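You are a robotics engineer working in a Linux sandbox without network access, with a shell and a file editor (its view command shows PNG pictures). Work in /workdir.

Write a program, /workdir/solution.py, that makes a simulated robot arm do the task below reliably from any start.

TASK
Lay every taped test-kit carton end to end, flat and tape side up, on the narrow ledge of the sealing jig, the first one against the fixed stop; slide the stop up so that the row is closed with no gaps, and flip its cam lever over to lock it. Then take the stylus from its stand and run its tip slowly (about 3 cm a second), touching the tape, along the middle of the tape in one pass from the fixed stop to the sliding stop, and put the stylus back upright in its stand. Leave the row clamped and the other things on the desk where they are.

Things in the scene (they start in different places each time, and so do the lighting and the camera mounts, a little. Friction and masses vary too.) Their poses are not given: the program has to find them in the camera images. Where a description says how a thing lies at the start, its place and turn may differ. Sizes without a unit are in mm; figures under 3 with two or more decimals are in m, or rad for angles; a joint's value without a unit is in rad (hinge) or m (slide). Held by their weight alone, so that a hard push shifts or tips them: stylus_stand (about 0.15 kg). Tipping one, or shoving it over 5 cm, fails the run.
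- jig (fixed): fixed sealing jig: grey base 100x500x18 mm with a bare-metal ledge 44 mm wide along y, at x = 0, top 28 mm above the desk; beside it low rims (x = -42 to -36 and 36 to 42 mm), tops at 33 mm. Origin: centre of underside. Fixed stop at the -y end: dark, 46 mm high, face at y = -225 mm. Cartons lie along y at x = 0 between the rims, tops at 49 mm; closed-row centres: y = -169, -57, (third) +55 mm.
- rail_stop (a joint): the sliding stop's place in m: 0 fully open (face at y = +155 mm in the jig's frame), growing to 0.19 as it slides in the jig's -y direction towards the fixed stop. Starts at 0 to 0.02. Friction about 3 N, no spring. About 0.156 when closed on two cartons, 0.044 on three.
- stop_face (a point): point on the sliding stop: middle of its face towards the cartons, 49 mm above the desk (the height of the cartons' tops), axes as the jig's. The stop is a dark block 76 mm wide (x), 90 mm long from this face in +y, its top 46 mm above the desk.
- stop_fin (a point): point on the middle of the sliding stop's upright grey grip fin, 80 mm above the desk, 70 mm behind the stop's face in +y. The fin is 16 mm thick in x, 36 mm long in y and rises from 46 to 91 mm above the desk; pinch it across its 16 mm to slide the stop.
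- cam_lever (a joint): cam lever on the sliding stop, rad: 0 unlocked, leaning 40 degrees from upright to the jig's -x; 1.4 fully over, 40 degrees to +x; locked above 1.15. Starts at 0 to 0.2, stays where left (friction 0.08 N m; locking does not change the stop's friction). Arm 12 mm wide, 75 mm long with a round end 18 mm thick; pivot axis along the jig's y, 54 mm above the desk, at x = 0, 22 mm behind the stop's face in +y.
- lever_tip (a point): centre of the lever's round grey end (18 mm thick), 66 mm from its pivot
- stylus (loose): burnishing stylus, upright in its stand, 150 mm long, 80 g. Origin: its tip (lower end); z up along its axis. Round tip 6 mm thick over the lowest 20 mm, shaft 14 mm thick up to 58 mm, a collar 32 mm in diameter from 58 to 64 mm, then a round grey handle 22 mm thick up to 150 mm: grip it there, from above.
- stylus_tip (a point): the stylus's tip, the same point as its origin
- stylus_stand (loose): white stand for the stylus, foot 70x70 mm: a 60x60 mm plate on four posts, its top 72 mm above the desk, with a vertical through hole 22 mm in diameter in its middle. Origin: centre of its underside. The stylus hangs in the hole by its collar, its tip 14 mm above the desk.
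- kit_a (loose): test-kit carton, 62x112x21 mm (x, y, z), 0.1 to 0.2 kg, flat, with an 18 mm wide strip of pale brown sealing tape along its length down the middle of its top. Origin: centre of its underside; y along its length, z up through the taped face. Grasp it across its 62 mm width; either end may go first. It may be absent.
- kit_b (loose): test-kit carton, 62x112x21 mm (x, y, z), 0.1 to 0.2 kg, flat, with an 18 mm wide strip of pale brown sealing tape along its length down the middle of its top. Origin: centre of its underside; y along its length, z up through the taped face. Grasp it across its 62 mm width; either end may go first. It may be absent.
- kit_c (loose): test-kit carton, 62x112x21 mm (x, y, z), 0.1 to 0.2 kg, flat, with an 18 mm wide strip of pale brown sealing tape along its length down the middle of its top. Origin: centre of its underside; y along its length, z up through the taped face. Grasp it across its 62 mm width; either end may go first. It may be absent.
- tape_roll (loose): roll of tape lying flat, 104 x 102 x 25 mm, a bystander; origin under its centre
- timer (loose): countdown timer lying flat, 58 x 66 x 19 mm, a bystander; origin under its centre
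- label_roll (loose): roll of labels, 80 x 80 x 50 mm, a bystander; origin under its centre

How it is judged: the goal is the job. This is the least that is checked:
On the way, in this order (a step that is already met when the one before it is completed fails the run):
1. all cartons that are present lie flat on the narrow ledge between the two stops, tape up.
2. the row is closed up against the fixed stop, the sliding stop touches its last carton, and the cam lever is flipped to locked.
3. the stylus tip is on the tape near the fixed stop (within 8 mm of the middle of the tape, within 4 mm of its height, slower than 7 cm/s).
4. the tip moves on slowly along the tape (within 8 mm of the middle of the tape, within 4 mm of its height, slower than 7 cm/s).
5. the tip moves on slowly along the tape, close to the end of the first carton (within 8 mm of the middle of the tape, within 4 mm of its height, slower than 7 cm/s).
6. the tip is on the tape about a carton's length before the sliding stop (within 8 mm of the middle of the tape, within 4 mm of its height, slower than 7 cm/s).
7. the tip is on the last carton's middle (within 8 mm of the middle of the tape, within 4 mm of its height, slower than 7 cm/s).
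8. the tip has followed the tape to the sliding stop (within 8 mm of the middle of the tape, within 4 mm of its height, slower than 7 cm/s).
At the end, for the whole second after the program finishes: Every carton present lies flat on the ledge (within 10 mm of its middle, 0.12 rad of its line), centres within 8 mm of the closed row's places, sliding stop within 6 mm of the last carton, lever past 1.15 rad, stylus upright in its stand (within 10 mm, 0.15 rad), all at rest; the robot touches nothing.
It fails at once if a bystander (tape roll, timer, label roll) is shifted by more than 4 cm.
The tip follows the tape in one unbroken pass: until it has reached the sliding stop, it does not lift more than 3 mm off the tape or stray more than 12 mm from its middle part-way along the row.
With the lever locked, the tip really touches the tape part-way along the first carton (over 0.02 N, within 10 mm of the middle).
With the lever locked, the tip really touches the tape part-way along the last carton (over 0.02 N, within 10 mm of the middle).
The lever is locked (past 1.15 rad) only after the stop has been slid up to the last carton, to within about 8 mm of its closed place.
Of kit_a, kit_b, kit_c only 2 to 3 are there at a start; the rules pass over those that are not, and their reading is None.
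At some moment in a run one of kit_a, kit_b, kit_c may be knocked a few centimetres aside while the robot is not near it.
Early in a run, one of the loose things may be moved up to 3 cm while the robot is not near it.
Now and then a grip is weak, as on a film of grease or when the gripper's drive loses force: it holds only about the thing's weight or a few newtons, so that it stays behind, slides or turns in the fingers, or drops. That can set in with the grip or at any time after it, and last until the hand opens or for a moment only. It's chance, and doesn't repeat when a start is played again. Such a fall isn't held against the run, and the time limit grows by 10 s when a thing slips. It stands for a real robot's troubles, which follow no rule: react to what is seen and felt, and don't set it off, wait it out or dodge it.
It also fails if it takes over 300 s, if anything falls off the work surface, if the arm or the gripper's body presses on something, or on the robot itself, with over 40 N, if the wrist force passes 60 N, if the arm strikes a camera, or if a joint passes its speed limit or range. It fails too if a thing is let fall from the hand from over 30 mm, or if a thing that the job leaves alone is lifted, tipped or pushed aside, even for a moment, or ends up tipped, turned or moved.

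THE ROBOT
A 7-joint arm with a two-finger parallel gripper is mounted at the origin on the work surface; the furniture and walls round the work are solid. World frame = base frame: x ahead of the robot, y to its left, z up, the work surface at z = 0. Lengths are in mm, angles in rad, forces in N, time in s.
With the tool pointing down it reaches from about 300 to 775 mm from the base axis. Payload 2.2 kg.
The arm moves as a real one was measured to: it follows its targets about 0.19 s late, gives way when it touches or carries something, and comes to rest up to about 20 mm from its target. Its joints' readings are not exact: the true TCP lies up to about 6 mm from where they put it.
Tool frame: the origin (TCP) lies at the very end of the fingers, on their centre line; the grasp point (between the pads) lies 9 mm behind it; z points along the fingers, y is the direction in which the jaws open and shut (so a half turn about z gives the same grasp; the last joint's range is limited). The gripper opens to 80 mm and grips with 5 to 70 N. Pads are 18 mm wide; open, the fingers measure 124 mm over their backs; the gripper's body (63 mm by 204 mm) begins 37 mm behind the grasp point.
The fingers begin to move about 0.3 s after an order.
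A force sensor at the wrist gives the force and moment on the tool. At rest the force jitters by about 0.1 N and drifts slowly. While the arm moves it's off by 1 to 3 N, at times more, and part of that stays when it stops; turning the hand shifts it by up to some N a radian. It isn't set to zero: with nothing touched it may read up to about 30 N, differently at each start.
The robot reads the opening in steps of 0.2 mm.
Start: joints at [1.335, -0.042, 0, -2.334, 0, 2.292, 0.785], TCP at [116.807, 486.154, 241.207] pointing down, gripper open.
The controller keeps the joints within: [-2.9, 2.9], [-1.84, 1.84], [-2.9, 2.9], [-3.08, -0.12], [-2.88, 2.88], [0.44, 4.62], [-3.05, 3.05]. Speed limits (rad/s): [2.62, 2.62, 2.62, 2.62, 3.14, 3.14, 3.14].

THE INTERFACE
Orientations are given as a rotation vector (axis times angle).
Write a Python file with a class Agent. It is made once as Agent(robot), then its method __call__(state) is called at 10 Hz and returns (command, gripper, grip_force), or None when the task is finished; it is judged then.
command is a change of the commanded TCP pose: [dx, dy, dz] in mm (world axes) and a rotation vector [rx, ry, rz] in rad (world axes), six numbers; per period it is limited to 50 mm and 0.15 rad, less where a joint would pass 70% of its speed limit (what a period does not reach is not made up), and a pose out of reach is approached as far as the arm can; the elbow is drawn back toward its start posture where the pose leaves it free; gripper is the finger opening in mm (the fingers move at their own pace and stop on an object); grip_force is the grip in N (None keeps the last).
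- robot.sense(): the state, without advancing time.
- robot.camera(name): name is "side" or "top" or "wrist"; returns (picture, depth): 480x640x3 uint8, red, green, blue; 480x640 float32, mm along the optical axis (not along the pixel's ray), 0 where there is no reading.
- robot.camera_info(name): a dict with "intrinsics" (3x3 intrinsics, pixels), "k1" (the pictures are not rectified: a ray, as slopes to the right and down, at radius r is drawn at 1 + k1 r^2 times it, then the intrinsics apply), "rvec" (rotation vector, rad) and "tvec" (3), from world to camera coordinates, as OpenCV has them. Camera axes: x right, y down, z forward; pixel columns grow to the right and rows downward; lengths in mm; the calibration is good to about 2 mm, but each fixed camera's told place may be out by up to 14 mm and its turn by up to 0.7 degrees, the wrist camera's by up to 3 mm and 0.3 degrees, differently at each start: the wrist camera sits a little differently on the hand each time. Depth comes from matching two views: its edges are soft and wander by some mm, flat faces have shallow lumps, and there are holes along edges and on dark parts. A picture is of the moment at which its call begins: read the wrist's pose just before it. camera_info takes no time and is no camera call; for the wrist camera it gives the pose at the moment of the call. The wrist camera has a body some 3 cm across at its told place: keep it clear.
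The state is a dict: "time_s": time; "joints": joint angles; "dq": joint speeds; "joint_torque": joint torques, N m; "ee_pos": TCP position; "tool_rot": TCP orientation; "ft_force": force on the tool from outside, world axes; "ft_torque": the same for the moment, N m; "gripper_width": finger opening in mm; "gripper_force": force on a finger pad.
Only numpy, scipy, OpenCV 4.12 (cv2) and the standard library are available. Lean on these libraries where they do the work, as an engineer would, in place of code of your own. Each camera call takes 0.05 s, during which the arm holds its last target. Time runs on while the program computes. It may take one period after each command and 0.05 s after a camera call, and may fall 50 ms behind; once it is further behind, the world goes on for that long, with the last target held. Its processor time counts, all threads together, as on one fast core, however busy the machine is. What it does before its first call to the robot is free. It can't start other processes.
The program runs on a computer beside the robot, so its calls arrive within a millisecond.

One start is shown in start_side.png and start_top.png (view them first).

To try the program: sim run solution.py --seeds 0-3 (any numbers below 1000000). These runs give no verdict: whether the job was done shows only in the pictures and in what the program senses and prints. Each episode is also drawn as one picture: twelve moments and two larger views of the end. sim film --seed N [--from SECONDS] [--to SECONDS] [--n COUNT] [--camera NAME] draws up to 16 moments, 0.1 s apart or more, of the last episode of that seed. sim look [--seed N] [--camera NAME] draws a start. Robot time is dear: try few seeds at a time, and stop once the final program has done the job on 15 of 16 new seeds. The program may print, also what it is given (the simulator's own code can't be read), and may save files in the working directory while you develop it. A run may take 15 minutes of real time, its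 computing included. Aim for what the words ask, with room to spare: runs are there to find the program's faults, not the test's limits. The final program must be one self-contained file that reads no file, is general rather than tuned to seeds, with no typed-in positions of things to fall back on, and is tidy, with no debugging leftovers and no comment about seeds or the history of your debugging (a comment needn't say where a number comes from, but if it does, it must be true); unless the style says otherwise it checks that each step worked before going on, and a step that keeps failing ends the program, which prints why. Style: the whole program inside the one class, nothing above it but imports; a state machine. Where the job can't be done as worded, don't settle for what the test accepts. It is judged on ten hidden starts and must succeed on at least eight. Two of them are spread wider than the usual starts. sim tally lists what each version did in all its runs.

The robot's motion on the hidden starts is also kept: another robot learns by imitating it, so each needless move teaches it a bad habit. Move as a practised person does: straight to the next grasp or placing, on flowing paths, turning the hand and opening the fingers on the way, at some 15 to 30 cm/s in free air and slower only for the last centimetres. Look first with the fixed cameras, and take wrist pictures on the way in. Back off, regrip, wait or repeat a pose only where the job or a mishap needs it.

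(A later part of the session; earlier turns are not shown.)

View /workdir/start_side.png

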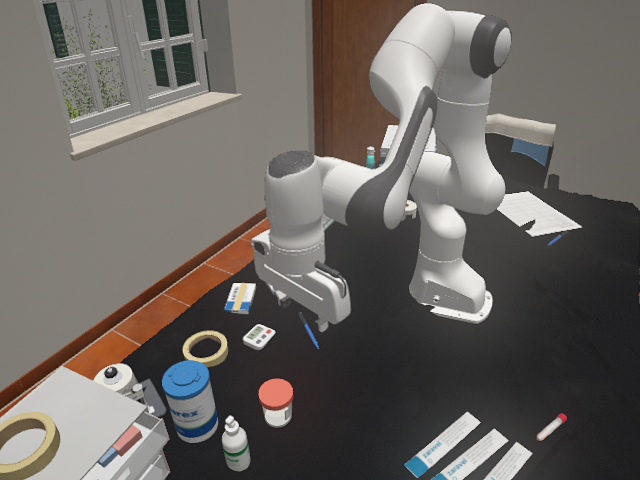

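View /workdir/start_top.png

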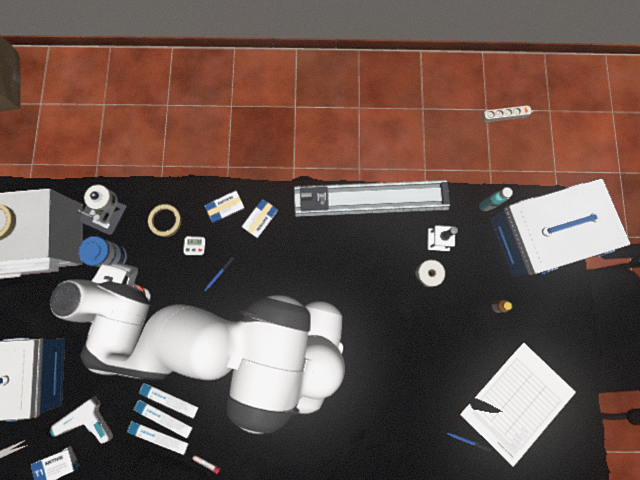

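View /workdir/m.png

View /workdir/m2.png

View /workdir/m3.png

```text
seed 1: ran (45.15 s)
  peaks (forces smoothed over 0.04 s; joint_speed as a share of its limit): {'wrist_N': 17.21, 'joint_speed': 0.58}
seed 1 drawn, picture: /workdir/pics/film_3_1.png
1 run
0.00 [117.1 485.9 241.1] [-0.4 -0.1 -2.8] [-6. 1. -1.] [ 0.7 -4.9 -2.2] 80.51
0.10 [118.8 484.4 240.3] [-2.1 1.4 -1.9] [-6. 1. -9.] [ 0.8 -4.9 -2.1] 80.51
0.20 [123.1 480.7 238.2] [-6.4 5.1 0.1] [ -6. 1. -27.] [ 0.6 -4.9 -2.2] 80.51
0.30 [130.5 474.4 234.8] [-13.8 11.4 3.5] [ -6. 1. -59.] [ 0.5 -4.8 -2. ] 80.51
0.40 [141.4 465.1 229.7] [-23.5 19.7 7.9] [ -7. 1. -99.] [ 0.4 -4.5 -1.2] 80.122
0.50 [155.5 453. 223.1] [-33.4 28.3 12. ] [ -13. 3. -139.] [-0.1 -3.2 -1.1] 79.928
0.60 [172.6 438.4 215.1] [-42. 37.2 15.5] [ -17. 4. -177.] [ 0.3 -3.5 -1.8] 79.928
0.70 [192.1 421.7 205.9] [-48.5 45.5 17.9] [ -19. 5. -212.] [ 1.1 -3.9 -3.4] 79.928
0.80 [213.3 403.5 196. ] [-53.1 52.1 19.4] [ -20. 7. -241.] [ 0.6 -4.4 -1.8] 79.928
0.90 [235.4 384.6 185.6] [-55.8 56.4 20.4] [ -21. 9. -263.] [ 1.3 -2.7 -2.2] 79.928
1.00 [257.5 365.7 175.2] [-56.5 58. 21. ] [ -21. 10. -275.] [ 1.9 -3.7 -0.7] 79.928
1.10 [278.7 347.5 165.3] [-55.4 56.7 21.4] [ -19. 11. -277.] [ 0.4 -2.5 -2.5] 79.928
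1.25 [298.2 330.8 156.2] [-43.9 43.1 18.5] [ -15. 13. -239.] [ 3.7 -3. -2.5] 79.928
1.35 [315.3 316.1 148.1] [-46.2 42.3 21.1] [ -12. 13. -240.] [ 2.5 -1.8 -1.4] 79.928
1.45 [329.4 304. 141.5] [-44.7 39.2 21.6] [ -9. 11. -217.] [ 4.6 0. -2.8] 79.928
1.55 [340.3 294.8 136.4] [-38.2 32.1 19.4] [ -8. 8. -182.] [ 2.8 -0.1 -2. ] 79.928
1.65 [347.7 288.4 133. ] [-29. 22.8 15.3] [ -11. 5. -143.] [ 2.6 1.2 -2.8] 79.928
1.75 [352. 284.7 131. ] [-20.2 13.3 10. ] [ -13. 5. -105.] [ 3.2 -0.1 -3.1] 79.928
1.85 [353.7 283.2 130.1] [-13.3 5. 4.6] [-14. 6. -69.] [ 4.2 0.2 -0.2] 79.928
1.95 [354. 283. 130.] [-8.2 -1.4 0.3] [-16. 6. -41.] [ 4.5 0.5 -3. ] 79.928
2.05 [354. 283. 130.] [-5.1 -5.1 -2.1] [-18. 7. -24.] [ 3.3 0.2 -2.3] 79.928
2.15 [354. 283. 130.] [-3.9 -6. -2.8] [-19. 7. -16.] [ 3.3 0.5 -2.6] 79.928
2.25 [354. 283. 130.] [-4. -5.3 -2.7] [-18. 7. -13.] [ 3.7 0.6 -2.5] 79.928
2.35 [354. 283. 130.] [-4.4 -4.4 -2.6] [-17. 7. -11.] [ 3.2 0.6 -2.2] 79.928
2.45 [354. 283. 130.] [-4.6 -3.9 -2.6] [-17. 7. -10.] [ 3.1 0.5 -2.2] 79.928
2.55 [354. 283. 130.] [-4.7 -3.8 -2.7] [-16. 8. -10.] [ 3. 0.6 -2.4] 79.928
2.65 [354. 283. 130.] [-4.7 -3.9 -2.7] [-16. 8. -10.] [ 3.1 0.6 -2.2] 79.928
2.75 [354. 283. 130.] [-4.6 -3.9 -2.7] [-15. 8. -11.] [ 3.1 0.5 -2.3] 79.928
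2.85 [354. 283. 130.] [-4.7 -3.9 -2.8] [-15. 9. -11.] [ 3.2 0.6 -2.3] 79.928
2.95 [354. 283. 130.] [-4.7 -3.8 -2.8] [-15. 9. -11.] [ 2.9 0.5 -2.5] 79.928
3.05 [354. 283. 129.4] [-4.7 -3.8 -2.2] [-14. 9. -11.] [ 3. 0.4 -2.4] 79.928
3.20 [354. 283. 125.9] [-4.7 -3.7 1.2] [-14. 10. -11.] [ 3.2 0.6 -2.4] 79.928
3.30 [354. 283. 118.6] [-4.7 -3.7 8.5] [-14. 10. -11.] [ 2.9 0.4 -2.3] 79.928
3.40 [354. 283. 107.8] [-4.5 -3.5 18.9] [-13. 9. -11.] [ 3.1 0.2 -1.8] 79.928
3.50 [354. 283. 95.] [-3.9 -3.1 29.2] [-12. 6. -11.] [ 2.9 0.5 -2.1] 79.928
3.60 [354. 283. 82.2] [-3.2 -2.7 36.1] [-11. 3. -10.] [ 3.2 0.2 -2.6] 79.928
3.70 [354. 283. 71.4] [-2.9 -2.5 37.3] [-10. 2. -10.] [ 3. -0. -2.7] 79.928
3.80 [354. 283. 64.1] [-3.2 -2.6 32.1] [-10. 1. -9.] [ 4.2 0.3 -1.9] 79.928
3.90 [354. 283. 60.6] [-4.2 -3.5 22.1] [-12. 2. -9.] [ 2.2 0.6 -3. ] 79.928
4.00 [354. 283. 60.] [-5.4 -4.5 10.6] [-15. 4. -8.] [ 2.6 0.6 -3.4] 79.928
4.10 [354. 283. 60.] [-5.9 -5.2 1.9] [-18. 6. -8.] [ 2.7 0.5 -3. ] 79.928
4.20 [354. 283. 60.] [-5.5 -5.1 -2.7] [-20. 7. -8.] [ 3. -0. -2.7] 79.928
4.30 [354. 283. 60.] [-4.8 -4.5 -3.9] [-20. 8. -8.] [ 3.3 0.5 -2.5] 79.928
4.40 [354. 283. 60.] [-4.1 -4. -3.5] [-18. 7. -9.] [ 2.9 0.5 -1.8] 79.928
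4.50 [354. 283. 60.] [-3.7 -3.6 -3.2] [-17. 7. -9.] [ 3.1 0.3 -2. ] 79.928
4.60 [354. 283. 60.] [-3.6 -3.4 -3.2] [-16. 7. -10.] [ 3.2 0.2 -2.3] 79.928
4.70 [354. 283. 60.] [-3.7 -3.3 -3.3] [-16. 8. -10.] [ 3. 0.1 -2.4] 79.928
4.80 [354. 283. 60.] [-3.8 -3.3 -3.3] [-15. 9. -10.] [ 3.1 0.4 -2.2] 79.928
4.90 [354. 283. 60.] [-3.9 -3.3 -3.3] [-15. 9. -10.] [ 3. 0.2 -2. ] 79.928
5.00 [354. 283. 60.] [-3.9 -3.2 -3.4] [-14. 10. -11.] [ 3. 0. -2.1] 79.928
5.10 [354.1 282.7 60.1] [-4.1 -2.8 -3.5] [-13. 10. -10.] [ 3.1 0.4 -2.4] 79.928
5.25 [354.9 280.7 60.9] [-4.9 -0.9 -4.4] [-13. 11. -5.] [ 3. 0.3 -2.2] 79.928
5.35 [356.7 276. 62.9] [-6.6 3.8 -6.4] [-12. 11. 8.] [ 3. 0.2 -2.1] 79.928
5.45 [359.8 267.8 66.4] [-9.3 11.5 -9.8] [-12. 12. 29.] [ 3. 0.4 -2.3] 79.928
5.55 [364.5 255.8 71.4] [-12.4 21.5 -14.9] [-12. 12. 56.] [ 3.5 0.5 -2. ] 79.928
5.65 [370.5 240.1 77.9] [-15.3 33.3 -21.3] [-11. 12. 89.] [ 3.5 0.9 -3.3] 79.928
5.75 [377.8 221.2 85.9] [-16.8 45.8 -28. ] [ -9. 10. 122.] [ 2.9 2.6 -3.2] 79.928
5.85 [386.1 199.5 94.9] [-16.5 56.7 -33.8] [ -7. 4. 153.] [ 2.9 0.8 -2.9] 79.928
5.95 [395.1 176. 104.8] [-15.7 64.3 -38.4] [ -6. -3. 178.] [ 1.7 0.7 -3.4] 79.928
6.05 [404.5 151.5 115. ] [-15.5 68.4 -41.4] [ -7. -4. 196.] [ 3.7 -1.7 -1.1] 79.928
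6.15 [413.9 127. 125.2] [-15.2 69.8 -42.2] [ -7. -3. 204.] [ 3.9 0. -2.7] 79.928
6.25 [422.9 103.5 135.1] [-14.6 68.7 -41.2] [ -5. -2. 203.] [ 3.1 0.4 -0.9] 79.928
6.40 [431.2 81.8 144.1] [ -9.7 54.1 -33.5] [ -3. -3. 171.] [ 3.6 -0.9 -1.1] 79.928
6.50 [438.5 62.9 152.1] [-11.3 54.4 -32.5] [ -1. -4. 171.] [ 3.2 -2.9 -3. ] 79.928
6.60 [444.5 47.2 158.6] [-12.7 51. -31.3] [ -1. -4. 158.] [ 2.2 -2. -3.3] 79.928
6.70 [449.2 35.2 163.6] [-12.6 42.9 -28.7] [ 1. -4. 136.] [ 0.2 -5.9 -1.3] 79.928
6.80 [452.3 27. 167.1] [-10.5 32.2 -24.4] [ 3. -5. 109.] [ 1.2 -2.6 -4.2] 79.928
6.90 [454.1 22.3 169.1] [ -7.2 21.4 -19.4] [ 4. -6. 81.] [ 2.4 -4.1 -2.8] 79.928
7.00 [454.9 20.3 169.9] [ -3.9 12.2 -14.8] [ 6. -8. 54.] [ 1.8 -4.2 -2.1] 79.928
7.10 [455. 20. 170.] [ -1.2 5.2 -11.6] [ 6. -8. 33.] [ 1.6 -3.4 -1.6] 79.928
7.20 [455. 20. 170.] [ 0.5 1.1 -10. ] [ 7. -9. 20.] [ 1.5 -3.7 -2.4] 79.928
7.30 [455. 20. 170.] [ 1.1 -0.6 -9.5] [ 7. -9. 14.] [ 1.8 -4.2 -2.4] 79.928
7.40 [455. 20. 170.] [ 1. -0.5 -9.5] [ 7. -8. 12.] [ 1.8 -3.9 -2.2] 79.928
7.50 [455. 20. 170.] [ 1. 0.2 -9.5] [ 7. -8. 12.] [ 1.6 -3.6 -1.9] 79.928
7.60 [455. 20. 170.] [ 1. 0.7 -9.5] [ 6. -8. 12.] [ 1.8 -3.5 -2.2] 79.928
7.70 [455. 20. 170.] [ 1. 0.7 -9.5] [ 6. -8. 12.] [ 1.9 -3.7 -2.1] 79.928
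7.80 [455. 20. 170.] [ 1. 0.6 -9.5] [ 6. -8. 12.] [ 1.7 -3.7 -1.8] 79.928
7.90 [455. 20. 170.] [ 1. 0.5 -9.5] [ 6. -8. 12.] [ 1.9 -3.7 -2.2] 79.928
8.00 [455. 20. 170.] [ 1. 0.5 -9.5] [ 6. -8. 12.] [ 1.9 -3.6 -2. ] 79.928
8.10 [455. 20. 170.] [ 1. 0.5 -9.5] [ 6. -8. 12.] [ 1.9 -3.7 -2. ] 79.928
8.20 [455. 19.6 169.9] [ 1. 0.9 -9.4] [ 6. -8. 12.] [ 2. -3.6 -2.1] 79.928
8.35 [455.1 17.3 169.6] [ 0.9 3.1 -9. ] [ 6. -8. 12.] [ 1.9 -3.7 -2.1] 79.928
8.45 [455.3 11.8 168.7] [ 0.7 8.6 -8.1] [ 6. -8. 11.] [ 2.1 -3.5 -2.2] 79.928
8.55 [455.8 2. 167.1] [ 0.3 17.6 -6.6] [ 6. -8. 10.] [ 1.7 -3.1 -2.1] 79.928
8.65 [456.3 -12.1 164.8] [-0.2 29.2 -4.2] [ 6. -8. 4.] [ 1.5 -3. -2.3] 79.928
8.75 [457.1 -30.6 161.8] [-0.8 41.9 -1.3] [ 5. -9. -6.] [ 2.3 -3.1 -2.2] 79.928
8.85 [458.1 -52.9 158.2] [-1.6 54.9 2.3] [ 5. -9. -12.] [ 2.2 -3.8 -1.9] 79.928
8.95 [459.1 -78.4 154.1] [-3. 66.2 5.9] [ 5. -7. -13.] [ 1.2 -2.7 -2.6] 79.928
9.05 [ 460.3 -106.1 149.7] [-5.6 74.4 8.5] [ 4. -4. -12.] [ 3.1 -3.2 -2.8] 79.928
9.15 [ 461.5 -135. 145. ] [-8. 79.2 10.6] [ 1. 1. -10.] [ 1.7 -3.1 -1.1] 79.928
9.25 [ 462.7 -163.9 140.3] [-9.9 81.2 12.3] [-2. 5. -8.] [ 2.9 -3.2 -1.2] 79.928
9.35 [ 463.9 -191.6 135.9] [-11.2 80.8 13.3] [-1. 9. -7.] [ 1.1 -4.7 -2.1] 79.928
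9.50 [ 464.9 -217.1 131.8] [-11.9 65.6 11.6] [ 0. 12. -8.] [ 1.3 -4.8 -3.2] 79.928
9.60 [ 465.9 -239.4 128.2] [-12. 67. 11.2] [ 1. 13. -9.] [ 1.1 -2.6 -1.6] 79.928
9.70 [ 466.7 -257.9 125.2] [-11.2 64.4 10.6] [ 2. 12. -7.] [ 2.7 -3.8 -1.4] 79.928
9.80 [ 467.2 -272. 122.9] [-10.4 55.6 9.2] [ 1. 10. -7.] [ 2.4 -4.7 0.3] 79.928
9.90 [ 467.7 -281.8 121.3] [-9.9 42.6 7.1] [-3. 8. -8.] [ 1.7 -4.6 -2.4] 79.928
10.00 [ 467.9 -287.3 120.4] [-9.8 28.3 4.3] [-7. 7. -9.] [ 2.7 -3.7 -2.4] 79.928
10.10 [ 468. -289.6 120.1] [-9.1 15.8 1.3] [-11. 7. -10.] [ 3.2 -4.4 -2.3] 79.928
10.20 [ 468. -290. 120.] [-7.9 7.1 -1.4] [-13. 8. -11.] [ 2. -4. -1.3] 79.928
10.30 [ 468. -290. 120.] [-6.3 2.6 -3.3] [-13. 7. -11.] [ 2.8 -4.6 -2.1] 79.928
10.40 [ 468. -290. 120.] [-4.8 1.4 -4.3] [-12. 6. -12.] [ 2.1 -3.9 -2.3] 79.928
10.50 [ 468. -290. 120.] [-3.6 1.9 -4.5] [-10. 4. -11.] [ 2.3 -3.6 -2.2] 79.928
10.60 [ 468. -290. 120.] [-2.8 2.6 -4.6] [ -8. 3. -10.] [ 2.4 -3.6 -2.4] 79.928
10.70 [ 468. -290. 120.] [-2.4 3. -4.7] [ -6. 2. -10.] [ 1.8 -3.8 -2. ] 79.928
10.80 [ 468. -290. 120.] [-2.3 3.2 -4.9] [ -3. 0. -11.] [ 1.7 -3.7 -2.2] 79.928
10.90 [ 468. -290. 120.] [-2.1 3.3 -5.1] [ -1. -1. -11.] [ 2. -3.7 -1.9] 79.928
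11.00 [ 468. -290. 120.] [-2. 3.3 -5.2] [ 0. -2. -11.] [ 1.9 -4. -2.1] 79.928
11.10 [ 468. -290. 120.] [-2. 3.3 -5.3] [ 1. -2. -10.] [ 1.8 -3.7 -2.1] 79.928
11.20 [ 468. -290. 120.] [-2. 3.2 -5.4] [ 2. -2. -8.] [ 1.9 -3.7 -2.1] 79.928
11.30 [ 468. -290. 119.6] [-2. 3.2 -5.1] [ 2. -2. -6.] [ 1.7 -3.8 -2.3] 79.928
11.45 [ 468. -290. 117.1] [-2. 3. -2.8] [ 3. -2. -4.] [ 2. -4. -2.2] 79.928
11.55 [ 468. -290. 111.8] [-2. 3. 2.4] [ 3. -2. -3.] [ 2. -3.9 -2. ] 79.928
11.65 [ 468. -290. 104.1] [-2.1 3.1 9.9] [ 4. -2. -2.] [ 1.9 -4. -2. ] 79.928
11.75 [ 468. -290. 95.] [-2.4 3.5 17.7] [ 6. -0. -1.] [ 2.1 -4. -1.7] 79.928
11.85 [ 468. -290. 85.9] [-3.6 4.3 23.1] [11. 4. -1.] [ 1.3 -3.9 -0.9] 79.928
11.95 [ 468. -290. 78.2] [-4.3 4.5 24.5] [12. 7. -2.] [ 2.5 -4.1 -1.1] 79.928
12.05 [ 468. -290. 72.9] [-4.7 4.6 21.1] [11. 8. -2.] [ 2.9 -3.9 -2.1] 79.928
12.15 [ 468. -290. 70.4] [-5.4 4.9 13.9] [11. 10. -1.] [ 2.1 -3.6 -2.8] 79.928
12.25 [ 468. -290. 70.] [-6. 5.2 5.6] [11. 12. -1.] [ 1.7 -3.2 -2.4] 79.928
12.35 [ 468. -290. 70.] [-6. 5.2 -0.5] [11. 13. -1.] [ 2.4 -4. -3.1] 79.928
12.45 [ 468. -290. 70.] [-5.7 5. -3.6] [12. 14. -1.] [ 2. -3.7 -2.2] 79.928
12.55 [ 468. -290. 70.] [-5.2 4.7 -4.2] [13. 14. 0.] [ 2.1 -3.6 -1.8] 79.928
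12.65 [ 468. -290. 70.] [-4.6 4.2 -3.8] [12. 13. 2.] [ 1.9 -3.5 -1.7] 79.928
12.75 [ 468. -290. 70.] [-4.3 3.9 -3.6] [12. 12. 3.] [ 1.6 -3.8 -1.9] 79.928
12.85 [ 468. -290. 70.] [-4.2 3.8 -3.5] [12. 12. 4.] [ 1.9 -3.5 -2.1] 79.928
12.95 [ 468. -290. 70.] [-4.3 3.7 -3.6] [13. 12. 6.] [ 1.8 -3.5 -1.8] 79.928
13.05 [ 468. -290. 70.] [-4.3 3.7 -3.7] [13. 12. 7.] [ 1.7 -3.6 -1.9] 79.928
13.15 [ 468. -290. 70.] [-4.4 3.7 -3.7] [13. 12. 8.] [ 1.8 -3.7 -2.1] 79.928
13.25 [ 468. -290. 70.] [-4.4 3.6 -3.7] [13. 12. 9.] [ 2. -3.5 -2.1] 79.928
13.35 [ 470. -290. 70.] [-6.5 3.6 -3.8] [13. 12. 11.] [ 2.1 -3.6 -2.1] 79.928
13.50 [ 470. -290. 70.] [-6.4 3.6 -3.8] [13. 12. 11.] [ 1.8 -3.7 -2.1] 79.928
13.60 [ 470. -290. 70.] [-5.9 3.6 -3.5] [13. 11. 11.] [ 1.8 -4. -2.3] 79.928
13.70 [ 470. -290. 70.] [-5. 3.6 -3.1] [12. 10. 11.] [ 1.9 -3.7 -2.6] 79.928
13.80 [ 470. -290. 70.] [-4.5 3.8 -2.9] [12. 10. 11.] [ 2.1 -3.7 -2.5] 79.928
13.90 [ 470. -290. 70.] [-4.4 3.9 -2.9] [12. 10. 11.] [ 2. -3.4 -2.5] 79.928
14.00 [ 470. -290. 70.] [-4.5 3.8 -2.9] [12. 10. 11.] [ 2. -3.6 -2.5] 79.928
14.10 [ 472. -290. 70.] [-6.6 3.7 -3. ] [12. 10. 11.] [ 1.8 -3.4 -2.4] 79.928
14.20 [ 472. -290. 70.] [-6.6 3.6 -3. ] [12. 10. 11.] [ 2. -3.5 -2.4] 79.928
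14.30 [ 472. -290. 70.] [-6.1 3.7 -2.7] [12. 9. 11.] [ 1.8 -3.7 -2.4] 79.928
14.40 [ 472. -290. 70.] [-5.1 3.8 -2.3] [11. 8. 11.] [ 1.7 -3.6 -2.1] 79.928
14.50 [ 472. -290. 70.] [-4.6 3.9 -2.1] [11. 8. 11.] [ 1.6 -3.4 -2.7] 79.928
14.60 [ 472. -290. 70.] [-4.5 3.9 -2.1] [11. 8. 11.] [ 1.8 -3.5 -2.5] 79.928
14.70 [ 472. -290. 70.] [-4.6 3.9 -2.3] [11. 8. 11.] [ 2. -3.6 -2.4] 79.928
14.80 [ 474. -290. 70.] [-6.7 3.8 -2.2] [11. 8. 11.] [ 1.8 -3.6 -2.5] 79.928
14.90 [ 474. -290. 70.] [-6.7 3.8 -2.3] [11. 8. 11.] [ 1.8 -3.6 -2.5] 79.928
15.00 [ 474. -290. 70.] [-6.1 3.7 -2.2] [11. 7. 11.] [ 2. -4.1 -2. ] 79.928
15.10 [ 474. -290. 70.] [-5.1 3.8 -2.1] [10. 7. 11.] [ 1.8 -4.3 -2.1] 79.928
15.20 [ 474. -290. 70.] [-4.5 3.9 -2.2] [10. 6. 11.] [ 1.9 -4. -2.5] 79.928
15.30 [ 474. -290. 70.] [-4.4 3.8 -2.3] [10. 6. 11.] [ 1.7 -3.7 -2.6] 79.928
15.40 [ 474. -290. 70.] [-4.4 3.8 -2.4] [10. 6. 11.] [ 2. -3.8 -2.3] 79.928
15.50 [ 476. -290. 70.] [-6.5 3.7 -2.5] [10. 6. 11.] [ 1.9 -3.9 -2.4] 79.928
15.60 [ 476. -290. 70.] [-6.5 3.6 -2.4] [10. 6. 11.] [ 1.7 -3.9 -2.5] 79.928
15.70 [ 476. -290. 70.] [-5.9 3.6 -2.3] [ 9. 6. 11.] [ 1.5 -4.1 -2.6] 79.928
15.80 [ 476. -290. 70.] [-4.9 3.6 -2.2] [ 9. 5. 11.] [ 1.9 -3.6 -2.7] 79.928
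15.90 [ 476. -290. 70.] [-4.4 3.8 -2.3] [ 9. 5. 11.] [ 1.7 -3.7 -2.5] 79.928
16.00 [ 476. -290. 70.] [-4.2 3.8 -2.4] [ 9. 5. 12.] [ 1.6 -3.9 -2.4] 79.928
16.10 [ 476. -290. 70.] [-4.2 3.7 -2.5] [ 9. 5. 12.] [ 1.5 -3.8 -2.2] 79.928
16.20 [ 476. -290. 72.] [-4.3 3.6 -4.6] [ 9. 5. 11.] [ 1.4 -3.7 -2.3] 79.928
16.30 [ 476. -290. 72.] [-4.3 3.6 -4.6] [ 9. 5. 11.] [ 1.5 -3.6 -2.3] 79.928
16.40 [ 476. -290. 72.] [-4.1 3.4 -4.4] [ 9. 5. 11.] [ 1.6 -3.8 -2.2] 79.928
16.50 [ 476. -290. 72.] [-3.7 3.2 -4.1] [ 8. 4. 11.] [ 1.6 -3.8 -2.3] 79.928
16.60 [ 476. -290. 72.] [-3.6 3.1 -4. ] [ 8. 4. 11.] [ 1.7 -3.7 -2.3] 79.928
16.70 [ 476. -290. 72.] [-3.5 3.1 -4. ] [ 8. 4. 11.] [ 1.5 -3.6 -2.2] 79.928
16.80 [ 476. -290. 72.] [-3.5 3.1 -4. ] [ 8. 4. 12.] [ 1.6 -3.7 -2.2] 79.928
16.90 [ 476. -290. 74.] [-3.5 3.1 -6. ] [ 8. 4. 11.] [ 1.7 -3.6 -2.2] 79.928
17.00 [ 476. -290. 74.] [-3.5 3.1 -6. ] [ 8. 4. 11.] [ 1.6 -3.6 -2.1] 79.928
17.10 [ 476. -290. 74.] [-3.3 3. -5.8] [ 8. 3. 12.] [ 1.6 -3.5 -2.3] 79.928
17.20 [ 476. -290. 74.] [-3. 2.8 -5.6] [ 7. 3. 11.] [ 1.8 -3.4 -2.4] 79.928
17.30 [ 476. -290. 74.] [-2.8 2.7 -5.4] [ 7. 2. 11.] [ 1.7 -3.5 -2.2] 79.928
17.40 [ 476. -290. 74.] [-2.7 2.6 -5.4] [ 7. 2. 11.] [ 1.8 -3.6 -2.2] 79.928
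17.50 [ 476. -290. 74.] [-2.7 2.6 -5.4] [ 7. 2. 11.] [ 1.8 -3.5 -2.3] 79.928
17.60 [ 476. -290. 76.] [-2.8 2.6 -7.4] [ 7. 2. 11.] [ 1.8 -3.6 -2.1] 79.928
17.70 [ 476. -290. 76.] [-2.7 2.7 -7.4] [ 7. 2. 12.] [ 1.8 -3.4 -2.3] 79.928
17.80 [ 476. -290. 76.] [-2.5 2.5 -7.2] [ 7. 2. 12.] [ 1.6 -3.4 -2.2] 79.928
17.90 [ 476. -290. 76.] [-2.2 2.3 -7. ] [ 6. 1. 12.] [ 2.1 -3.3 -2.2] 79.928
18.00 [ 476. -290. 76.] [-2. 2.2 -6.8] [ 6. 1. 11.] [ 1.7 -3.5 -2.1] 79.928
18.10 [ 476. -290. 76.] [-2. 2.3 -6.8] [ 6. 1. 12.] [ 1.8 -3.5 -2.2] 79.928
18.20 [ 476. -290. 76.] [-2. 2.2 -6.8] [ 6. 1. 11.] [ 1.8 -3.5 -2.2] 79.928
18.30 [ 476. -290. 78.] [-2. 2.2 -8.8] [ 6. 1. 11.] [ 1.7 -3.5 -2.2] 79.928
18.40 [ 476. -290. 78.] [-2. 2.2 -8.8] [ 6. 1. 11.] [ 1.8 -3.6 -2.3] 79.928
18.50 [ 476. -290. 78.] [-1.8 2.1 -8.6] [ 6. 0. 12.] [ 1.5 -3.5 -1.9] 79.928
18.60 [ 476. -290. 78.] [-1.5 1.9 -8.4] [ 5. -0. 11.] [ 1.6 -3.6 -2.3] 79.928
18.70 [ 476. -290. 78.] [-1.3 1.8 -8.2] [ 5. -1. 11.] [ 2. -3.6 -2.2] 79.928
18.80 [ 476. -290. 78.] [-1.3 1.7 -8.2] [ 5. -1. 11.] [ 1.9 -3.8 -2.4] 79.928
18.90 [ 476. -290. 78.] [-1.2 1.8 -8.2] [ 5. -1. 11.] [ 2. -3.7 -2.2] 79.928
19.00 [ 476. -288. 78.] [-1.2 -0.2 -8.2] [ 5. -1. 12.] [ 1.9 -3.7 -2.3] 79.928
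19.10 [ 476. -288. 78.] [-1.2 -0.2 -8.2] [ 5. -1. 11.] [ 1.9 -3.6 -2.3] 79.928
19.20 [ 476. -288. 78.] [-1. 0.1 -8.2] [ 5. -1. 11.] [ 1.7 -3.9 -2.1] 79.928
19.30 [ 476. -288. 78.] [-0.6 0.8 -8.3] [ 6. -1. 11.] [ 2. -3.8 -2.5] 79.928
< truncated lines 195-249 >
...330. 230.] [ 3.8 -0.1 -5.8] [ 24. 15. -18.] [ 2.1 -3.8 -2.5] 79.928
24.90 [ 290. -330. 230.] [ 3.7 -0.2 -5.7] [ 24. 16. -17.] [ 2.1 -3.8 -2.5] 79.928
25.00 [ 290. -330. 230.] [ 3.6 -0.2 -5.7] [ 23. 16. -17.] [ 2.3 -4. -2.4] 79.928
25.10 [ 290. -330. 230.] [ 3.6 -0.3 -5.7] [ 23. 17. -17.] [ 2.2 -3.9 -2.4] 79.928
25.20 [ 290. -330. 230.] [ 3.5 -0.3 -5.7] [ 22. 17. -16.] [ 2.2 -3.8 -2.2] 79.928
25.30 [ 290. -330. 229.6] [ 3.5 -0.4 -5.3] [ 22. 17. -16.] [ 2.2 -3.7 -2.2] 79.928
25.45 [ 290. -330. 227.4] [ 3.4 -0.4 -3.1] [ 21. 18. -16.] [ 2.2 -3.9 -2.3] 79.928
25.55 [ 290. -330. 222.7] [ 3.3 -0.5 1.6] [ 21. 18. -16.] [ 2.2 -3.9 -2.6] 79.928
25.65 [ 290. -330. 215.7] [ 3.2 -0.4 8.1] [ 20. 18. -15.] [ 2. -3.8 -2.2] 79.928
25.75 [ 290. -330. 207.5] [ 2.8 -0.1 14.8] [ 18. 16. -15.] [ 2.2 -3.9 -2.4] 79.928
25.85 [ 290. -330. 199.3] [ 2. 0.7 19.9] [ 15. 14. -15.] [ 2.5 -3.6 -1.6] 79.928
25.95 [ 290. -330. 192.3] [ 1.2 1.5 21.4] [ 12. 12. -14.] [ 2.2 -3.5 -1.1] 79.928
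26.05 [ 290. -330. 187.6] [ 0.6 2. 18.8] [ 10. 11. -14.] [ 2.9 -3.9 -1.4] 79.928
26.15 [ 290. -330. 185.4] [ 0.2 2.3 12.7] [ 9. 13. -13.] [ 2. -4.3 -2.7] 79.928
26.25 [ 290. -330. 185.] [0. 2.2 5.7] [ 10. 15. -13.] [ 2.8 -4.3 -2.8] 79.928
26.35 [ 290. -330. 185.] [0.1 2. 0.3] [ 11. 17. -12.] [ 2.1 -4.3 -3. ] 79.928
26.45 [ 290. -330. 185.] [ 0.1 1.8 -2.6] [ 12. 19. -12.] [ 1.6 -3.9 -2.7] 79.928
26.55 [ 290. -330. 185.] [ 0. 1.8 -3.5] [ 12. 20. -12.] [ 1.9 -4.1 -2.5] 79.928
26.65 [ 290. -330. 185.] [ 0. 1.7 -3.5] [ 12. 20. -12.] [ 2. -4. -2.] 79.928
26.75 [ 290. -330. 185.] [ 0. 1.7 -3.5] [ 12. 20. -12.] [ 1.9 -4. -2.3] 79.928
26.85 [ 290. -330. 185.] [ 0. 1.7 -3.5] [ 12. 20. -12.] [ 1.9 -3.9 -2.1] 79.928
26.95 [ 290. -330. 185.] [-0. 1.7 -3.5] [ 11. 20. -11.] [ 2. -3.9 -2.1] 79.928
27.05 [ 290. -330. 185.] [-0. 1.7 -3.5] [ 11. 20. -11.] [ 1.9 -3.9 -2.1] 79.928
27.15 [ 290. -330. 185.] [-0. 1.7 -3.5] [ 11. 20. -11.] [ 1.9 -4.1 -2.2] 79.928
27.25 [ 290. -330. 185.] [-0. 1.6 -3.5] [ 11. 20. -11.] [ 1.9 -4. -2.2] 79.928
27.35 [ 290. -330. 185.] [-0.1 1.6 -3.5] [ 11. 21. -10.] [ 1.9 -4. -2.1] 79.928
27.50 [ 290.3 -329.7 185. ] [-0.4 1.2 -3.5] [11. 21. -6.] [ 1.8 -3.9 -2.3] 79.928
27.60 [ 290.9 -328.9 185. ] [-1. 0.5 -3.4] [11. 21. 6.] [ 2. -4. -2.3] 79.928
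27.70 [ 292.1 -327.5 185. ] [-2.2 -0.9 -3.5] [11. 21. 28.] [ 2. -4. -2.3] 79.928
27.80 [ 294. -325.3 185. ] [-4. -3. -3.4] [11. 21. 62.] [ 1.8 -4. -2.4] 79.928
27.90 [ 296.5 -322.3 185. ] [-6.2 -5.7 -3.4] [ 13. 19. 106.] [ 1.9 -4. -2.5] 79.928
28.00 [ 299.8 -318.4 185. ] [-8.5 -8.7 -3.5] [ 14. 18. 149.] [ 1.7 -4.7 -2.1] 79.928
28.10 [ 304. -313.6 185. ] [-10.5 -11.7 -3.4] [ 14. 18. 190.] [ 2.1 -3.7 -1.9] 79.928
28.20 [ 308.9 -307.8 185. ] [-12.1 -14.5 -3.4] [ 14. 18. 231.] [ 1.1 -3.9 -2.5] 79.928
28.30 [ 314.6 -301.1 185. ] [-13.7 -17.3 -3.4] [ 14. 19. 272.] [ 1.4 -5.4 -2.8] 79.928
28.40 [ 321. -293.5 185. ] [-15.6 -20. -3.7] [ 14. 19. 311.] [ 0.6 -5.6 -2.5] 79.928
28.50 [ 328.1 -285.2 185. ] [-17.4 -22.7 -4. ] [ 15. 20. 349.] [ 2.4 -5.2 -1.4] 79.928
28.60 [ 335.8 -276.1 185. ] [-19.2 -25.3 -4.3] [ 15. 20. 383.] [-0.4 -6.9 -2.1] 79.928
28.70 [ 344. -266.5 185. ] [-20.9 -27.6 -4.5] [ 15. 21. 413.] [-1.6 -6.8 -2.9] 79.928
28.80 [ 352.5 -256.4 185. ] [-22.3 -29.6 -4.6] [ 14. 21. 438.] [-1.1 -4.6 -1.8] 79.928
28.90 [ 361.4 -246. 185. ] [-23.3 -30.9 -4.7] [ 14. 21. 460.] [-2.5 -7.2 -1.6] 79.928
29.00 [ 370.4 -235.4 185. ] [-24.1 -31.4 -4.7] [ 13. 21. 480.] [-1.9 -5.4 -1.3] 79.928
29.10 [ 379.6 -224.6 185. ] [-24.8 -31.2 -4.7] [ 12. 21. 499.] [-3.6 -6.2 -3.3] 79.928
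29.20 [ 388.6 -214. 185. ] [-25.7 -30.6 -4.8] [ 10. 20. 517.] [-6. -5.2 -2.9] 79.928
29.30 [ 397.5 -203.6 185. ] [-26.8 -29.7 -4.7] [ 8. 20. 531.] [-6.3 -5.8 -3. ] 79.928
29.40 [ 406. -193.5 185. ] [-27.9 -28.3 -4.7] [ 5. 20. 540.] [-6.6 -2.7 -2.5] 79.928
29.50 [ 414.2 -183.9 185. ] [-28.7 -26.9 -4.1] [ 2. 20. 541.] [-7.6 -3.3 -4. ] 79.928
29.60 [ 421.9 -174.8 185. ] [-28.5 -25.4 -3.1] [ -1. 19. 532.] [-5.5 -3. -2.5] 79.928
29.70 [ 429. -166.5 185. ] [-27.5 -23.7 -2.3] [ -3. 17. 513.] [-6.4 -2. -2.8] 79.928
29.80 [ 435.4 -158.9 185. ] [-26. -21.8 -2.1] [ -4. 14. 485.] [-9.1 -1.9 -2.9] 79.928
29.90 [ 441.1 -152.2 185. ] [-24.1 -19.6 -2.1] [ -4. 12. 451.] [-8.3 -1.4 -2.4] 79.928
30.00 [ 446. -146.4 185. ] [-22. -17.3 -2.4] [ -3. 10. 414.] [-7. 0.2 -2.5] 79.928
30.10 [ 450.2 -141.6 185. ] [-19.6 -14.9 -2.7] [ -1. 7. 374.] [-8.6 1.5 -2.6] 79.928
30.20 [ 453.5 -137.7 185. ] [-17.2 -12.4 -3. ] [ 1. 5. 332.] [-9. 1.4 -2.7] 79.928
30.30 [ 456. -134.7 185. ] [-14.8 -9.7 -3.3] [ 2. 3. 290.] [-7.6 2.3 -1.4] 79.928
30.40 [ 457.9 -132.5 185. ] [-12.3 -6.9 -3.5] [ 4. 2. 251.] [-7.6 2.6 -2.6] 79.928
30.50 [ 459.1 -131.1 185. ] [-9.9 -4. -3.7] [ 5. 1. 213.] [-7.3 1.8 -2.3] 79.928
30.60 [ 459.7 -130.3 185. ] [-7.8 -1.5 -3.8] [ 6. -0. 180.] [-7.2 2.6 -1.7] 79.928
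30.70 [ 460. -130. 185.] [-6.2 0.1 -4. ] [ 7. -1. 153.] [-8.1 2.7 -2.2] 79.928
30.80 [ 460. -130. 185.] [-5.1 1. -4.1] [ 8. -1. 132.] [-7.9 2.2 -1.3] 79.928
30.90 [ 460. -130. 185.] [-4.5 1.2 -4.2] [ 8. -1. 120.] [-7.8 2.6 -1.7] 79.928
31.00 [ 460. -130. 185.] [-4.3 1.2 -4.3] [ 8. -1. 115.] [-7.7 2.5 -2. ] 79.928
31.10 [ 460. -130. 185.] [-4.3 0.9 -4.4] [ 8. -1. 112.] [-7.6 2.7 -2.2] 79.928
31.20 [ 460. -130. 185.] [-4.3 0.8 -4.4] [ 9. -1. 112.] [-7.8 3. -2. ] 79.928
31.30 [ 460. -130. 185.] [-4.3 0.7 -4.3] [ 8. -1. 111.] [-7.9 2.7 -1.9] 79.928
31.40 [ 460. -130. 185.] [-4.3 0.8 -4.3] [ 9. -1. 111.] [-7.9 2.7 -2. ] 79.928
31.50 [ 460. -130. 185.] [-4.3 0.9 -4.4] [ 9. -1. 111.] [-8. 2.7 -1.9] 79.928
31.60 [ 460. -130. 185.] [-4.3 0.9 -4.3] [ 9. -1. 111.] [-8. 2.7 -2. ] 79.928
31.70 [ 460. -130. 185.] [-4.3 0.8 -4.3] [ 8. -1. 111.] [-8. 2.7 -1.9] 79.928
31.80 [ 460. -130. 185.] [-4.3 0.8 -4.3] [ 9. -1. 111.] [-8. 2.8 -2. ] 79.928
31.90 [ 460. -130. 184.6] [-4.3 0.8 -4. ] [ 9. -1. 111.] [-8. 2.6 -2.1] 79.928
32.05 [ 460. -130. 182.3] [-4.3 0.9 -1.7] [ 9. -1. 111.] [-8. 2.7 -2. ] 79.928
32.15 [ 460. -130. 176.9] [-4.3 0.9 3.7] [ 9. -1. 111.] [-8. 2.7 -2. ] 79.928
32.25 [ 460. -130. 167.9] [-4.4 1. 12.1] [ 9. -0. 111.] [-8.2 2.5 -1.8] 79.928
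32.35 [ 460. -130. 155.6] [-5.1 1.1 22.5] [ 11. 4. 110.] [-8.3 3.1 -1.2] 73.91399999999999
32.45 [ 460. -130. 140.6] [-5.2 1.2 33.4] [ 12. 7. 110.] [-8.3 3.6 -1.5] 64.214
32.55 [ 460. -130. 123.7] [-4. 0.8 42.9] [ 11. 7. 110.] [-7.8 3. -1.5] 54.32
32.65 [ 460. -130. 106.3] [-2.6 0.3 49.1] [ 11. 5. 109.] [-7.4 2.4 -2.1] 44.426
32.75 [ 460. -130. 89.4] [-2. -0. 50.8] [ 10. 5. 109.] [-8.6 2.6 -0.2] 34.338
32.85 [ 460. -130. 74.4] [-2. -0.2 48.5] [ 11. 5. 109.] [-7.3 3. -0.7] 24.444
32.95 [ 460. -130. 62.1] [-2.4 -0.2 42.7] [ 11. 6. 108.] [-7.7 3.7 -0.5] 14.356
33.05 [ 460. -130. 53.1] [-3.4 0.1 34.1] [ 12. 8. 108.] [-8.1 3.6 -1.5] 4.268
33.15 [ 460. -130. 47.7] [-5.1 0.7 23.7] [ 13. 9. 108.] [-8.8 4. -1.7] 0.5820000000000001
33.25 [ 460. -130. 45.4] [-6.9 1.3 13.1] [ 14. 11. 108.] [-7.2 2.1 -0.7] 0.388
33.35 [ 460. -130. 45.] [-7.6 1.7 4.4] [ 15. 13. 108.] [-8.1 2.9 -2.4] 0.388
33.45 [ 460. -130. 45.] [-7.4 1.7 -1. ] [ 16. 14. 108.] [-7.3 3.2 -1.8] 0.388
33.55 [ 460. -130. 45.] [-6.7 1.6 -3.2] [ 16. 15. 108.] [-8.1 3.4 -2.2] 0.388
33.65 [ 460. -130. 45.] [-6. 1.3 -3.4] [ 15. 15. 109.] [-7.7 3.1 -1.7] 0.388
33.75 [ 460. -130. 45.] [-5.4 1.1 -3.1] [ 14. 14. 109.] [-7.7 3. -2.1] 0.388
33.85 [ 460. -130. 45.] [-5.1 0.9 -3. ] [ 13. 14. 109.] [-7.5 3. -1.8] 0.388
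33.95 [ 460. -130. 45.] [-5.2 0.9 -3. ] [ 12. 14. 110.] [-7.8 2.8 -2. ] 0.388
34.05 [ 460. -130. 45.] [-5.2 0.8 -3. ] [ 11. 14. 110.] [-7.7 2.8 -2. ] 0.388
34.15 [ 460. -130. 45.] [-5.2 0.7 -3.1] [ 11. 15. 110.] [-7.6 2.9 -2. ] 0.388
34.25 [ 460. -130. 45.] [-5.3 0.6 -3.1] [ 10. 15. 110.] [-7.7 2.9 -1.8] 0.388
34.35 [ 460. -130. 45.] [-5.3 0.6 -3.1] [ 10. 15. 111.] [-7.5 2.7 -1.9] 0.388
34.45 [ 460. -130. 44.3] [-5.3 0.6 -2.5] [ 9. 15. 111.] [-7.7 2.9 -1.8] 0.388
34.60 [ 460. -130. 43.6] [-5.3 0.4 -1.8] [ 8. 16. 111.] [-7.7 2.9 -1.7] 0.388
34.70 [ 460. -130. 42.9] [-5.4 0.5 -1.1] [ 8. 16. 112.] [-7.8 2.8 -1.7] 0.388
34.80 [ 460. -130. 42.2] [-5.4 0.4 -0.4] [ 7. 16. 112.] [-7.7 2.7 -1.8] 0.388
34.90 [ 460. -130. 41.5] [-5.4 0.3 0.2] [ 7. 16. 112.] [-7.5 2.7 -1.9] 0.388
35.00 [ 460. -130. 40.8] [-5.4 0.3 0.6] [ 6. 16. 112.] [-7.7 2.5 -1.5] 0.388
35.10 [ 460. -130. 40.1] [-5.5 0.3 0.8] [ 6. 16. 112.] [-7.5 2.9 -1.4] 0.388
35.20 [ 460. -130. 39.4] [-5.6 0.3 0.7] [ 5. 16. 113.] [-7.8 2.8 -1.8] 0.388
35.30 [ 460. -130. 38.7] [-5.7 0.2 0.7] [ 5. 16. 113.] [-7.6 3. -1.8] 0.388
35.40 [ 460. -130. 38.] [-5.9 0.3 0.6] [ 5. 16. 113.] [-7.7 3.2 -1.9] 0.388
35.50 [ 460. -130. 37.3] [-6.1 0.3 0.6] [ 4. 17. 113.] [-7.5 2.5 -1.6] 0.388
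35.60 [ 460. -130. 36.6] [-6.1 0.3 0.6] [ 4. 17. 113.] [-7.8 2.7 -1.6] 0.388
35.70 [ 460. -130. 35.9] [-6.2 0.3 0.6] [ 4. 17. 112.] [-7.5 2.7 -1.3] 0.388
35.80 [ 460. -130. 35.2] [-6.1 0.3 0.7] [ 4. 17. 112.] [-7.7 3.1 -1.6] 0.388
35.90 [ 460. -130. 34.5] [-6.1 0.4 0.7] [ 4. 17. 111.] [-7.8 3.2 -1.4] 0.388
36.00 [ 460. -130. 33.8] [-6.1 0.5 0.7] [ 4. 17. 111.] [-7.9 2.8 -1.5] 0.388
36.10 [ 460. -130. 33.1] [-6. 0.5 0.7] [ 4. 17. 110.] [-8.2 3. -0.5] 0.388
36.20 [ 460. -130. 32.4] [-6. 0.4 1.4] [ 4. 16. 110.] [-9.2 3.3 1. ] 0.388
36.30 [ 460. -130. 31.7] [-6. 0.5 2. ] [ 4. 17. 109.] [-9.1 3.4 1.2] 0.388
36.40 [ 460. -130. 31.] [-6. 0.5 2.7] [ 4. 17. 109.] [-8.9 3.2 1.3] 0.388
36.50 [ 460. -130. 30.3] [-6. 0.5 3.4] [ 4. 17. 108.] [-9. 3.3 1.3] 0.388
36.60 [ 460. -130. 29.6] [-6. 0.5 4.1] [ 4. 17. 108.] [-9.2 3.2 1.7] 0.388
36.70 [ 460. -130. 28.9] [-6. 0.5 4.8] [ 4. 17. 107.] [-9.4 3.3 2.4] 0.388
36.80 [ 460. -130. 28.2] [-6. 0.4 5.5] [ 3. 17. 107.] [-9.8 3.3 2.8] 0.388
36.90 [ 460. -130. 27.5] [-6. 0.5 6.1] [ 3. 17. 106.] [-9.9 3.3 3.4] 0.388
37.00 [ 460. -130. 26.8] [-5.9 0.4 6.8] [ 3. 16. 106.] [-10.1 3.3 4. ] 0.388
37.10 [ 460. -130. 26.1] [-6. 0.4 7.5] [ 3. 17. 106.] [-10.2 3.5 4.7] 0.388
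37.20 [ 460. -130. 25.4] [-5.9 0.4 8.2] [ 3. 16. 105.] [-10.3 3.5 5.1] 0.388
37.30 [ 460. -130. 24.7] [-5.9 0.4 8.9] [ 3. 16. 105.] [-10.7 3.6 5.7] 0.388
37.40 [ 460. -130. 24.] [-5.9 0.4 9.5] [ 3. 16. 105.] [-10.7 3.7 6.2] 0.388
37.50 [ 460. -130. 23.3] [-5.9 0.4 10.2] [ 3. 16. 104.] [-11. 3.8 6.8] 0.388
37.60 [ 460. -130. 22.6] [-6. 0.4 10.9] [ 3. 16. 104.] [-11.2 3.8 7.4] 0.388
37.70 [ 460. -130. 21.9] [-5.9 0.4 11.5] [ 3. 16. 103.] [-11.5 3.8 7.9] 0.388
37.80 [ 460. -130. 21.2] [-5.9 0.4 12.2] [ 3. 16. 103.] [-11.6 4. 8.5] 0.388
37.90 [ 460. -130. 20.5] [-5.9 0.4 12.9] [ 2. 16. 103.] [-12. 4. 9.] 0.388
38.00 [ 460. -130. 19.8] [-5.9 0.4 13.6] [ 2. 16. 103.] [-12.1 4.2 9.6] 0.388
38.10 [ 460. -130. 19.1] [-5.9 0.4 14.2] [ 2. 16. 102.] [-12.3 4.2 10.1] 0.388
38.20 [ 460. -130. 18.4] [-5.9 0.3 14.9] [ 2. 16. 102.] [-12.4 4.3 10.6] 0.388
38.30 [ 460. -130. 17.7] [-5.9 0.3 15.6] [ 2. 16. 102.] [-12.8 4.3 11.2] 0.388
38.40 [ 460. -130. 17.] [-5.8 0.3 16.3] [ 2. 16. 101.] [-12.9 4.2 11.8] 0.388
38.50 [ 460. -130. 16.3] [-5.8 0.3 17. ] [ 2. 16. 101.] [-13.1 4.2 12.3] 0.388
38.60 [ 460. -130. 15.6] [-5.8 0.3 17.6] [ 2. 16. 101.] [-13.4 4.4 12.9] 0.388
38.70 [ 460. -130. 15.6] [-5.8 0.3 17.6] [ 2. 16. 100.] [-13.6 4.5 13.6] 0.388
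38.80 [ 460. -130. 15.6] [-5.8 0.3 17.6] [ 2. 16. 100.] [-13.6 4.4 14.1] 0.388
38.90 [ 460. -130. 15.6] [-5.8 0.3 17.6] [ 2. 16. 100.] [-13.8 4.5 13.7] 0.388
39.00 [ 460. -130. 15.6] [-5.8 0.3 17.6] [ 2. 16. 100.] [-13.6 4.6 14. ] 0.388
39.10 [ 460. -130. 15.6] [-5.8 0.3 17.6] [ 2. 16. 100.] [-13.7 4.6 14.2] 0.388
39.20 [ 460. -130. 15.6] [-5.8 0.3 17.6] [ 2. 16. 99.] [-13.9 4.5 14. ] 0.388
39.30 [ 460. -130. 15.6] [-5.8 0.3 17.6] [ 2. 16. 99.] [-13.8 4.6 14.2] 0.388
39.40 [ 460. -130. 15.6] [-5.8 0.3 17.6] [ 2. 16. 99.] [-13.8 4.6 14.1] 0.388
39.50 [ 460. -130. 15.6] [-5.8 0.3 17.6] [ 2. 16. 99.] [-13.9 4.4 14. ] 0.388
39.60 [ 460. -130. 15.6] [-5.8 0.3 17.6] [ 2. 16. 98.] [-13.8 4.3 14.1] 0.388
39.70 [ 460. -130. 15.6] [-5.8 0.3 17.6] [ 2. 16. 98.] [-13.7 4.6 14.1] 0.388
39.80 [ 460. -130. 15.6] [-5.8 0.3 17.6] [ 2. 16. 98.] [-13.8 4.7 14.2] 0.388
39.95 [ 460. -130. 15.7] [-5.8 0.3 17.4] [ 2. 16. 98.] [-13.8 4.4 14. ] 0.388
40.05 [ 460. -130. 16.] [-5.8 0.3 17.2] [ 2. 16. 98.] [-13.9 4.5 14.2] 0.388
40.15 [ 460. -130. 16.5] [-5.8 0.3 16.7] [ 2. 16. 97.] [-13.8 4.5 14.2] 0.388
40.25 [ 460. -130. 17.2] [-5.8 0.3 16. ] [ 2. 16. 97.] [-13.8 4.5 14.2] 0.388
40.35 [ 460. -130. 18.2] [-5.8 0.3 15. ] [ 2. 16. 97.] [-13.9 4.4 14.2] 0.388
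40.45 [ 460. -130. 19.5] [-5.8 0.3 13.7] [ 2. 16. 97.] [-14. 4.5 14.1] 0.388
40.55 [ 460. -130. 21.] [-5.8 0.3 12.2] [ 2. 16. 97.] [-13.8 4.5 14.2] 0.388
40.65 [ 460. -130. 22.8] [-5.8 0.3 10.3] [ 2. 16. 97.] [-13.9 4.5 14.2] 0.388
40.75 [ 460. -130. 24.9] [-5.8 0.3 8.3] [ 2. 16. 97.] [-13.9 4.5 14.2] 0.388
40.85 [ 460. -130. 27.2] [-5.8 0.3 6. ] [ 2. 16. 96.] [-13.9 4.5 13.7] 0.388
40.95 [ 460. -130. 29.7] [-5.8 0.3 3.5] [ 2. 16. 96.] [-14. 4.3 12.6] 0.388
41.05 [ 460. -130. 32.3] [-5.7 0.3 1. ] [ 2. 15. 96.] [-14. 4.7 11.3] 0.388
41.15 [ 460. -130. 35.] [-5.7 0.2 -1.7] [ 2. 15. 96.] [-14.2 4.6 10. ] 0.388
41.25 [ 460. -130. 37.8] [-5.6 0.2 -4.3] [ 2. 15. 96.] [-14.1 4.6 8.5] 0.388
41.35 [ 460. -130. 40.6] [-5.5 0.2 -7. ] [ 2. 15. 95.] [-12.5 4.2 6.1] 0.388
41.45 [ 460. -130. 43.3] [-5.5 0.2 -9.6] [ 2. 15. 95.] [-11.1 3.5 3.4] 0.388
41.55 [ 460. -130. 45.9] [ -5.3 0.2 -12.1] [ 2. 14. 95.] [-8.9 3. -0. ] 0.388
41.65 [ 460. -130. 48.4] [ -4.2 0.1 -14. ] [ 1. 12. 95.] [-8. 3.2 -2.4] 0.388
41.75 [ 460. -130. 50.7] [ -2.8 0.1 -15.6] [ 0. 10. 96.] [-7.8 2.9 -1.6] 0.388
41.85 [ 460. -130. 52.8] [ -1.7 -0. -16.5] [-0. 7. 96.] [-7.9 2.8 -2.1] 0.388
41.95 [ 460. -130. 54.6] [ -0.6 -0.3 -16.6] [-2. 4. 96.] [-7.9 3. -1.7] 0.388
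42.05 [ 460. -130. 56.1] [ 0.6 -0.7 -16. ] [-3. -0. 96.] [-7.6 3. -2. ] 0.388
42.15 [ 460. -130. 57.4] [ 1.9 -1. -15.2] [-4. -5. 96.] [-7.9 3. -1.6] 0.388
42.25 [ 460. -130. 58.4] [ 2.6 -1.2 -14.4] [-5. -7. 96.] [-7.7 3. -1.7] 0.388
42.35 [ 460. -130. 59.1] [ 3. -1.4 -13.6] [-6. -7. 96.] [-7.5 3.1 -1.9] 0.388
42.45 [ 460. -130. 59.6] [ 3.2 -1.4 -12.8] [-6. -7. 95.] [-7.6 3.1 -2. ] 0.388
42.55 [ 460. -130. 59.9] [ 3.5 -1.5 -12. ] [-6. -8. 95.] [-7.6 3.4 -2.2] 0.388
42.65 [ 460. -130. 60.] [ 3.6 -1.5 -11.4] [-6. -8. 96.] [-7.9 3.1 -2.2] 0.388
42.75 [ 460. -130. 60.] [ 3.7 -1.5 -11. ] [-6. -8. 95.] [-7.8 3.1 -2.2] 0.388
42.85 [ 460. -130. 60.] [ 3.7 -1.5 -10.7] [-6. -8. 95.] [-8. 2.7 -2.3] 0.388
42.95 [ 460. -130. 60.] [ 3.8 -1.5 -10.7] [-6. -8. 95.] [-8. 3. -2.4] 0.388
43.05 [ 460. -130. 60.] [ 3.8 -1.5 -10.6] [-6. -8. 95.] [-8. 2.8 -2.4] 0.388
43.15 [ 460. -130. 60.] [ 3.7 -1.5 -10.7] [-6. -8. 95.] [-8.1 3. -2.3] 0.388
43.25 [ 460. -130. 60.] [ 3.7 -1.5 -10.7] [-6. -8. 95.] [-8. 3. -2.4] 0.388
43.35 [ 460. -130. 60.] [ 3.8 -1.5 -10.7] [-6. -8. 95.] [-8.1 2.9 -2.4] 0.388
43.45 [ 460. -130. 60.] [ 3.8 -1.5 -10.6] [-6. -8. 95.] [-8. 3. -2.6] 0.388
43.55 [ 460. -130. 60.] [ 3.7 -1.5 -10.7] [-6. -8. 95.] [-8. 3. -2.4] 0.388
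43.65 [ 460. -130. 60.] [ 3.7 -1.5 -10.7] [-6. -8. 95.] [-7.9 2.9 -2.4] 0.388
43.75 [ 460. -130. 60.] [ 3.7 -1.5 -10.7] [-6. -8. 95.] [-7.9 2.9 -2.5] 0.388
43.85 [ 460. -130. 60.] [ 3.7 -1.5 -10.7] [-6. -8. 95.] [-7.8 3. -2.3] 0.388
13
```

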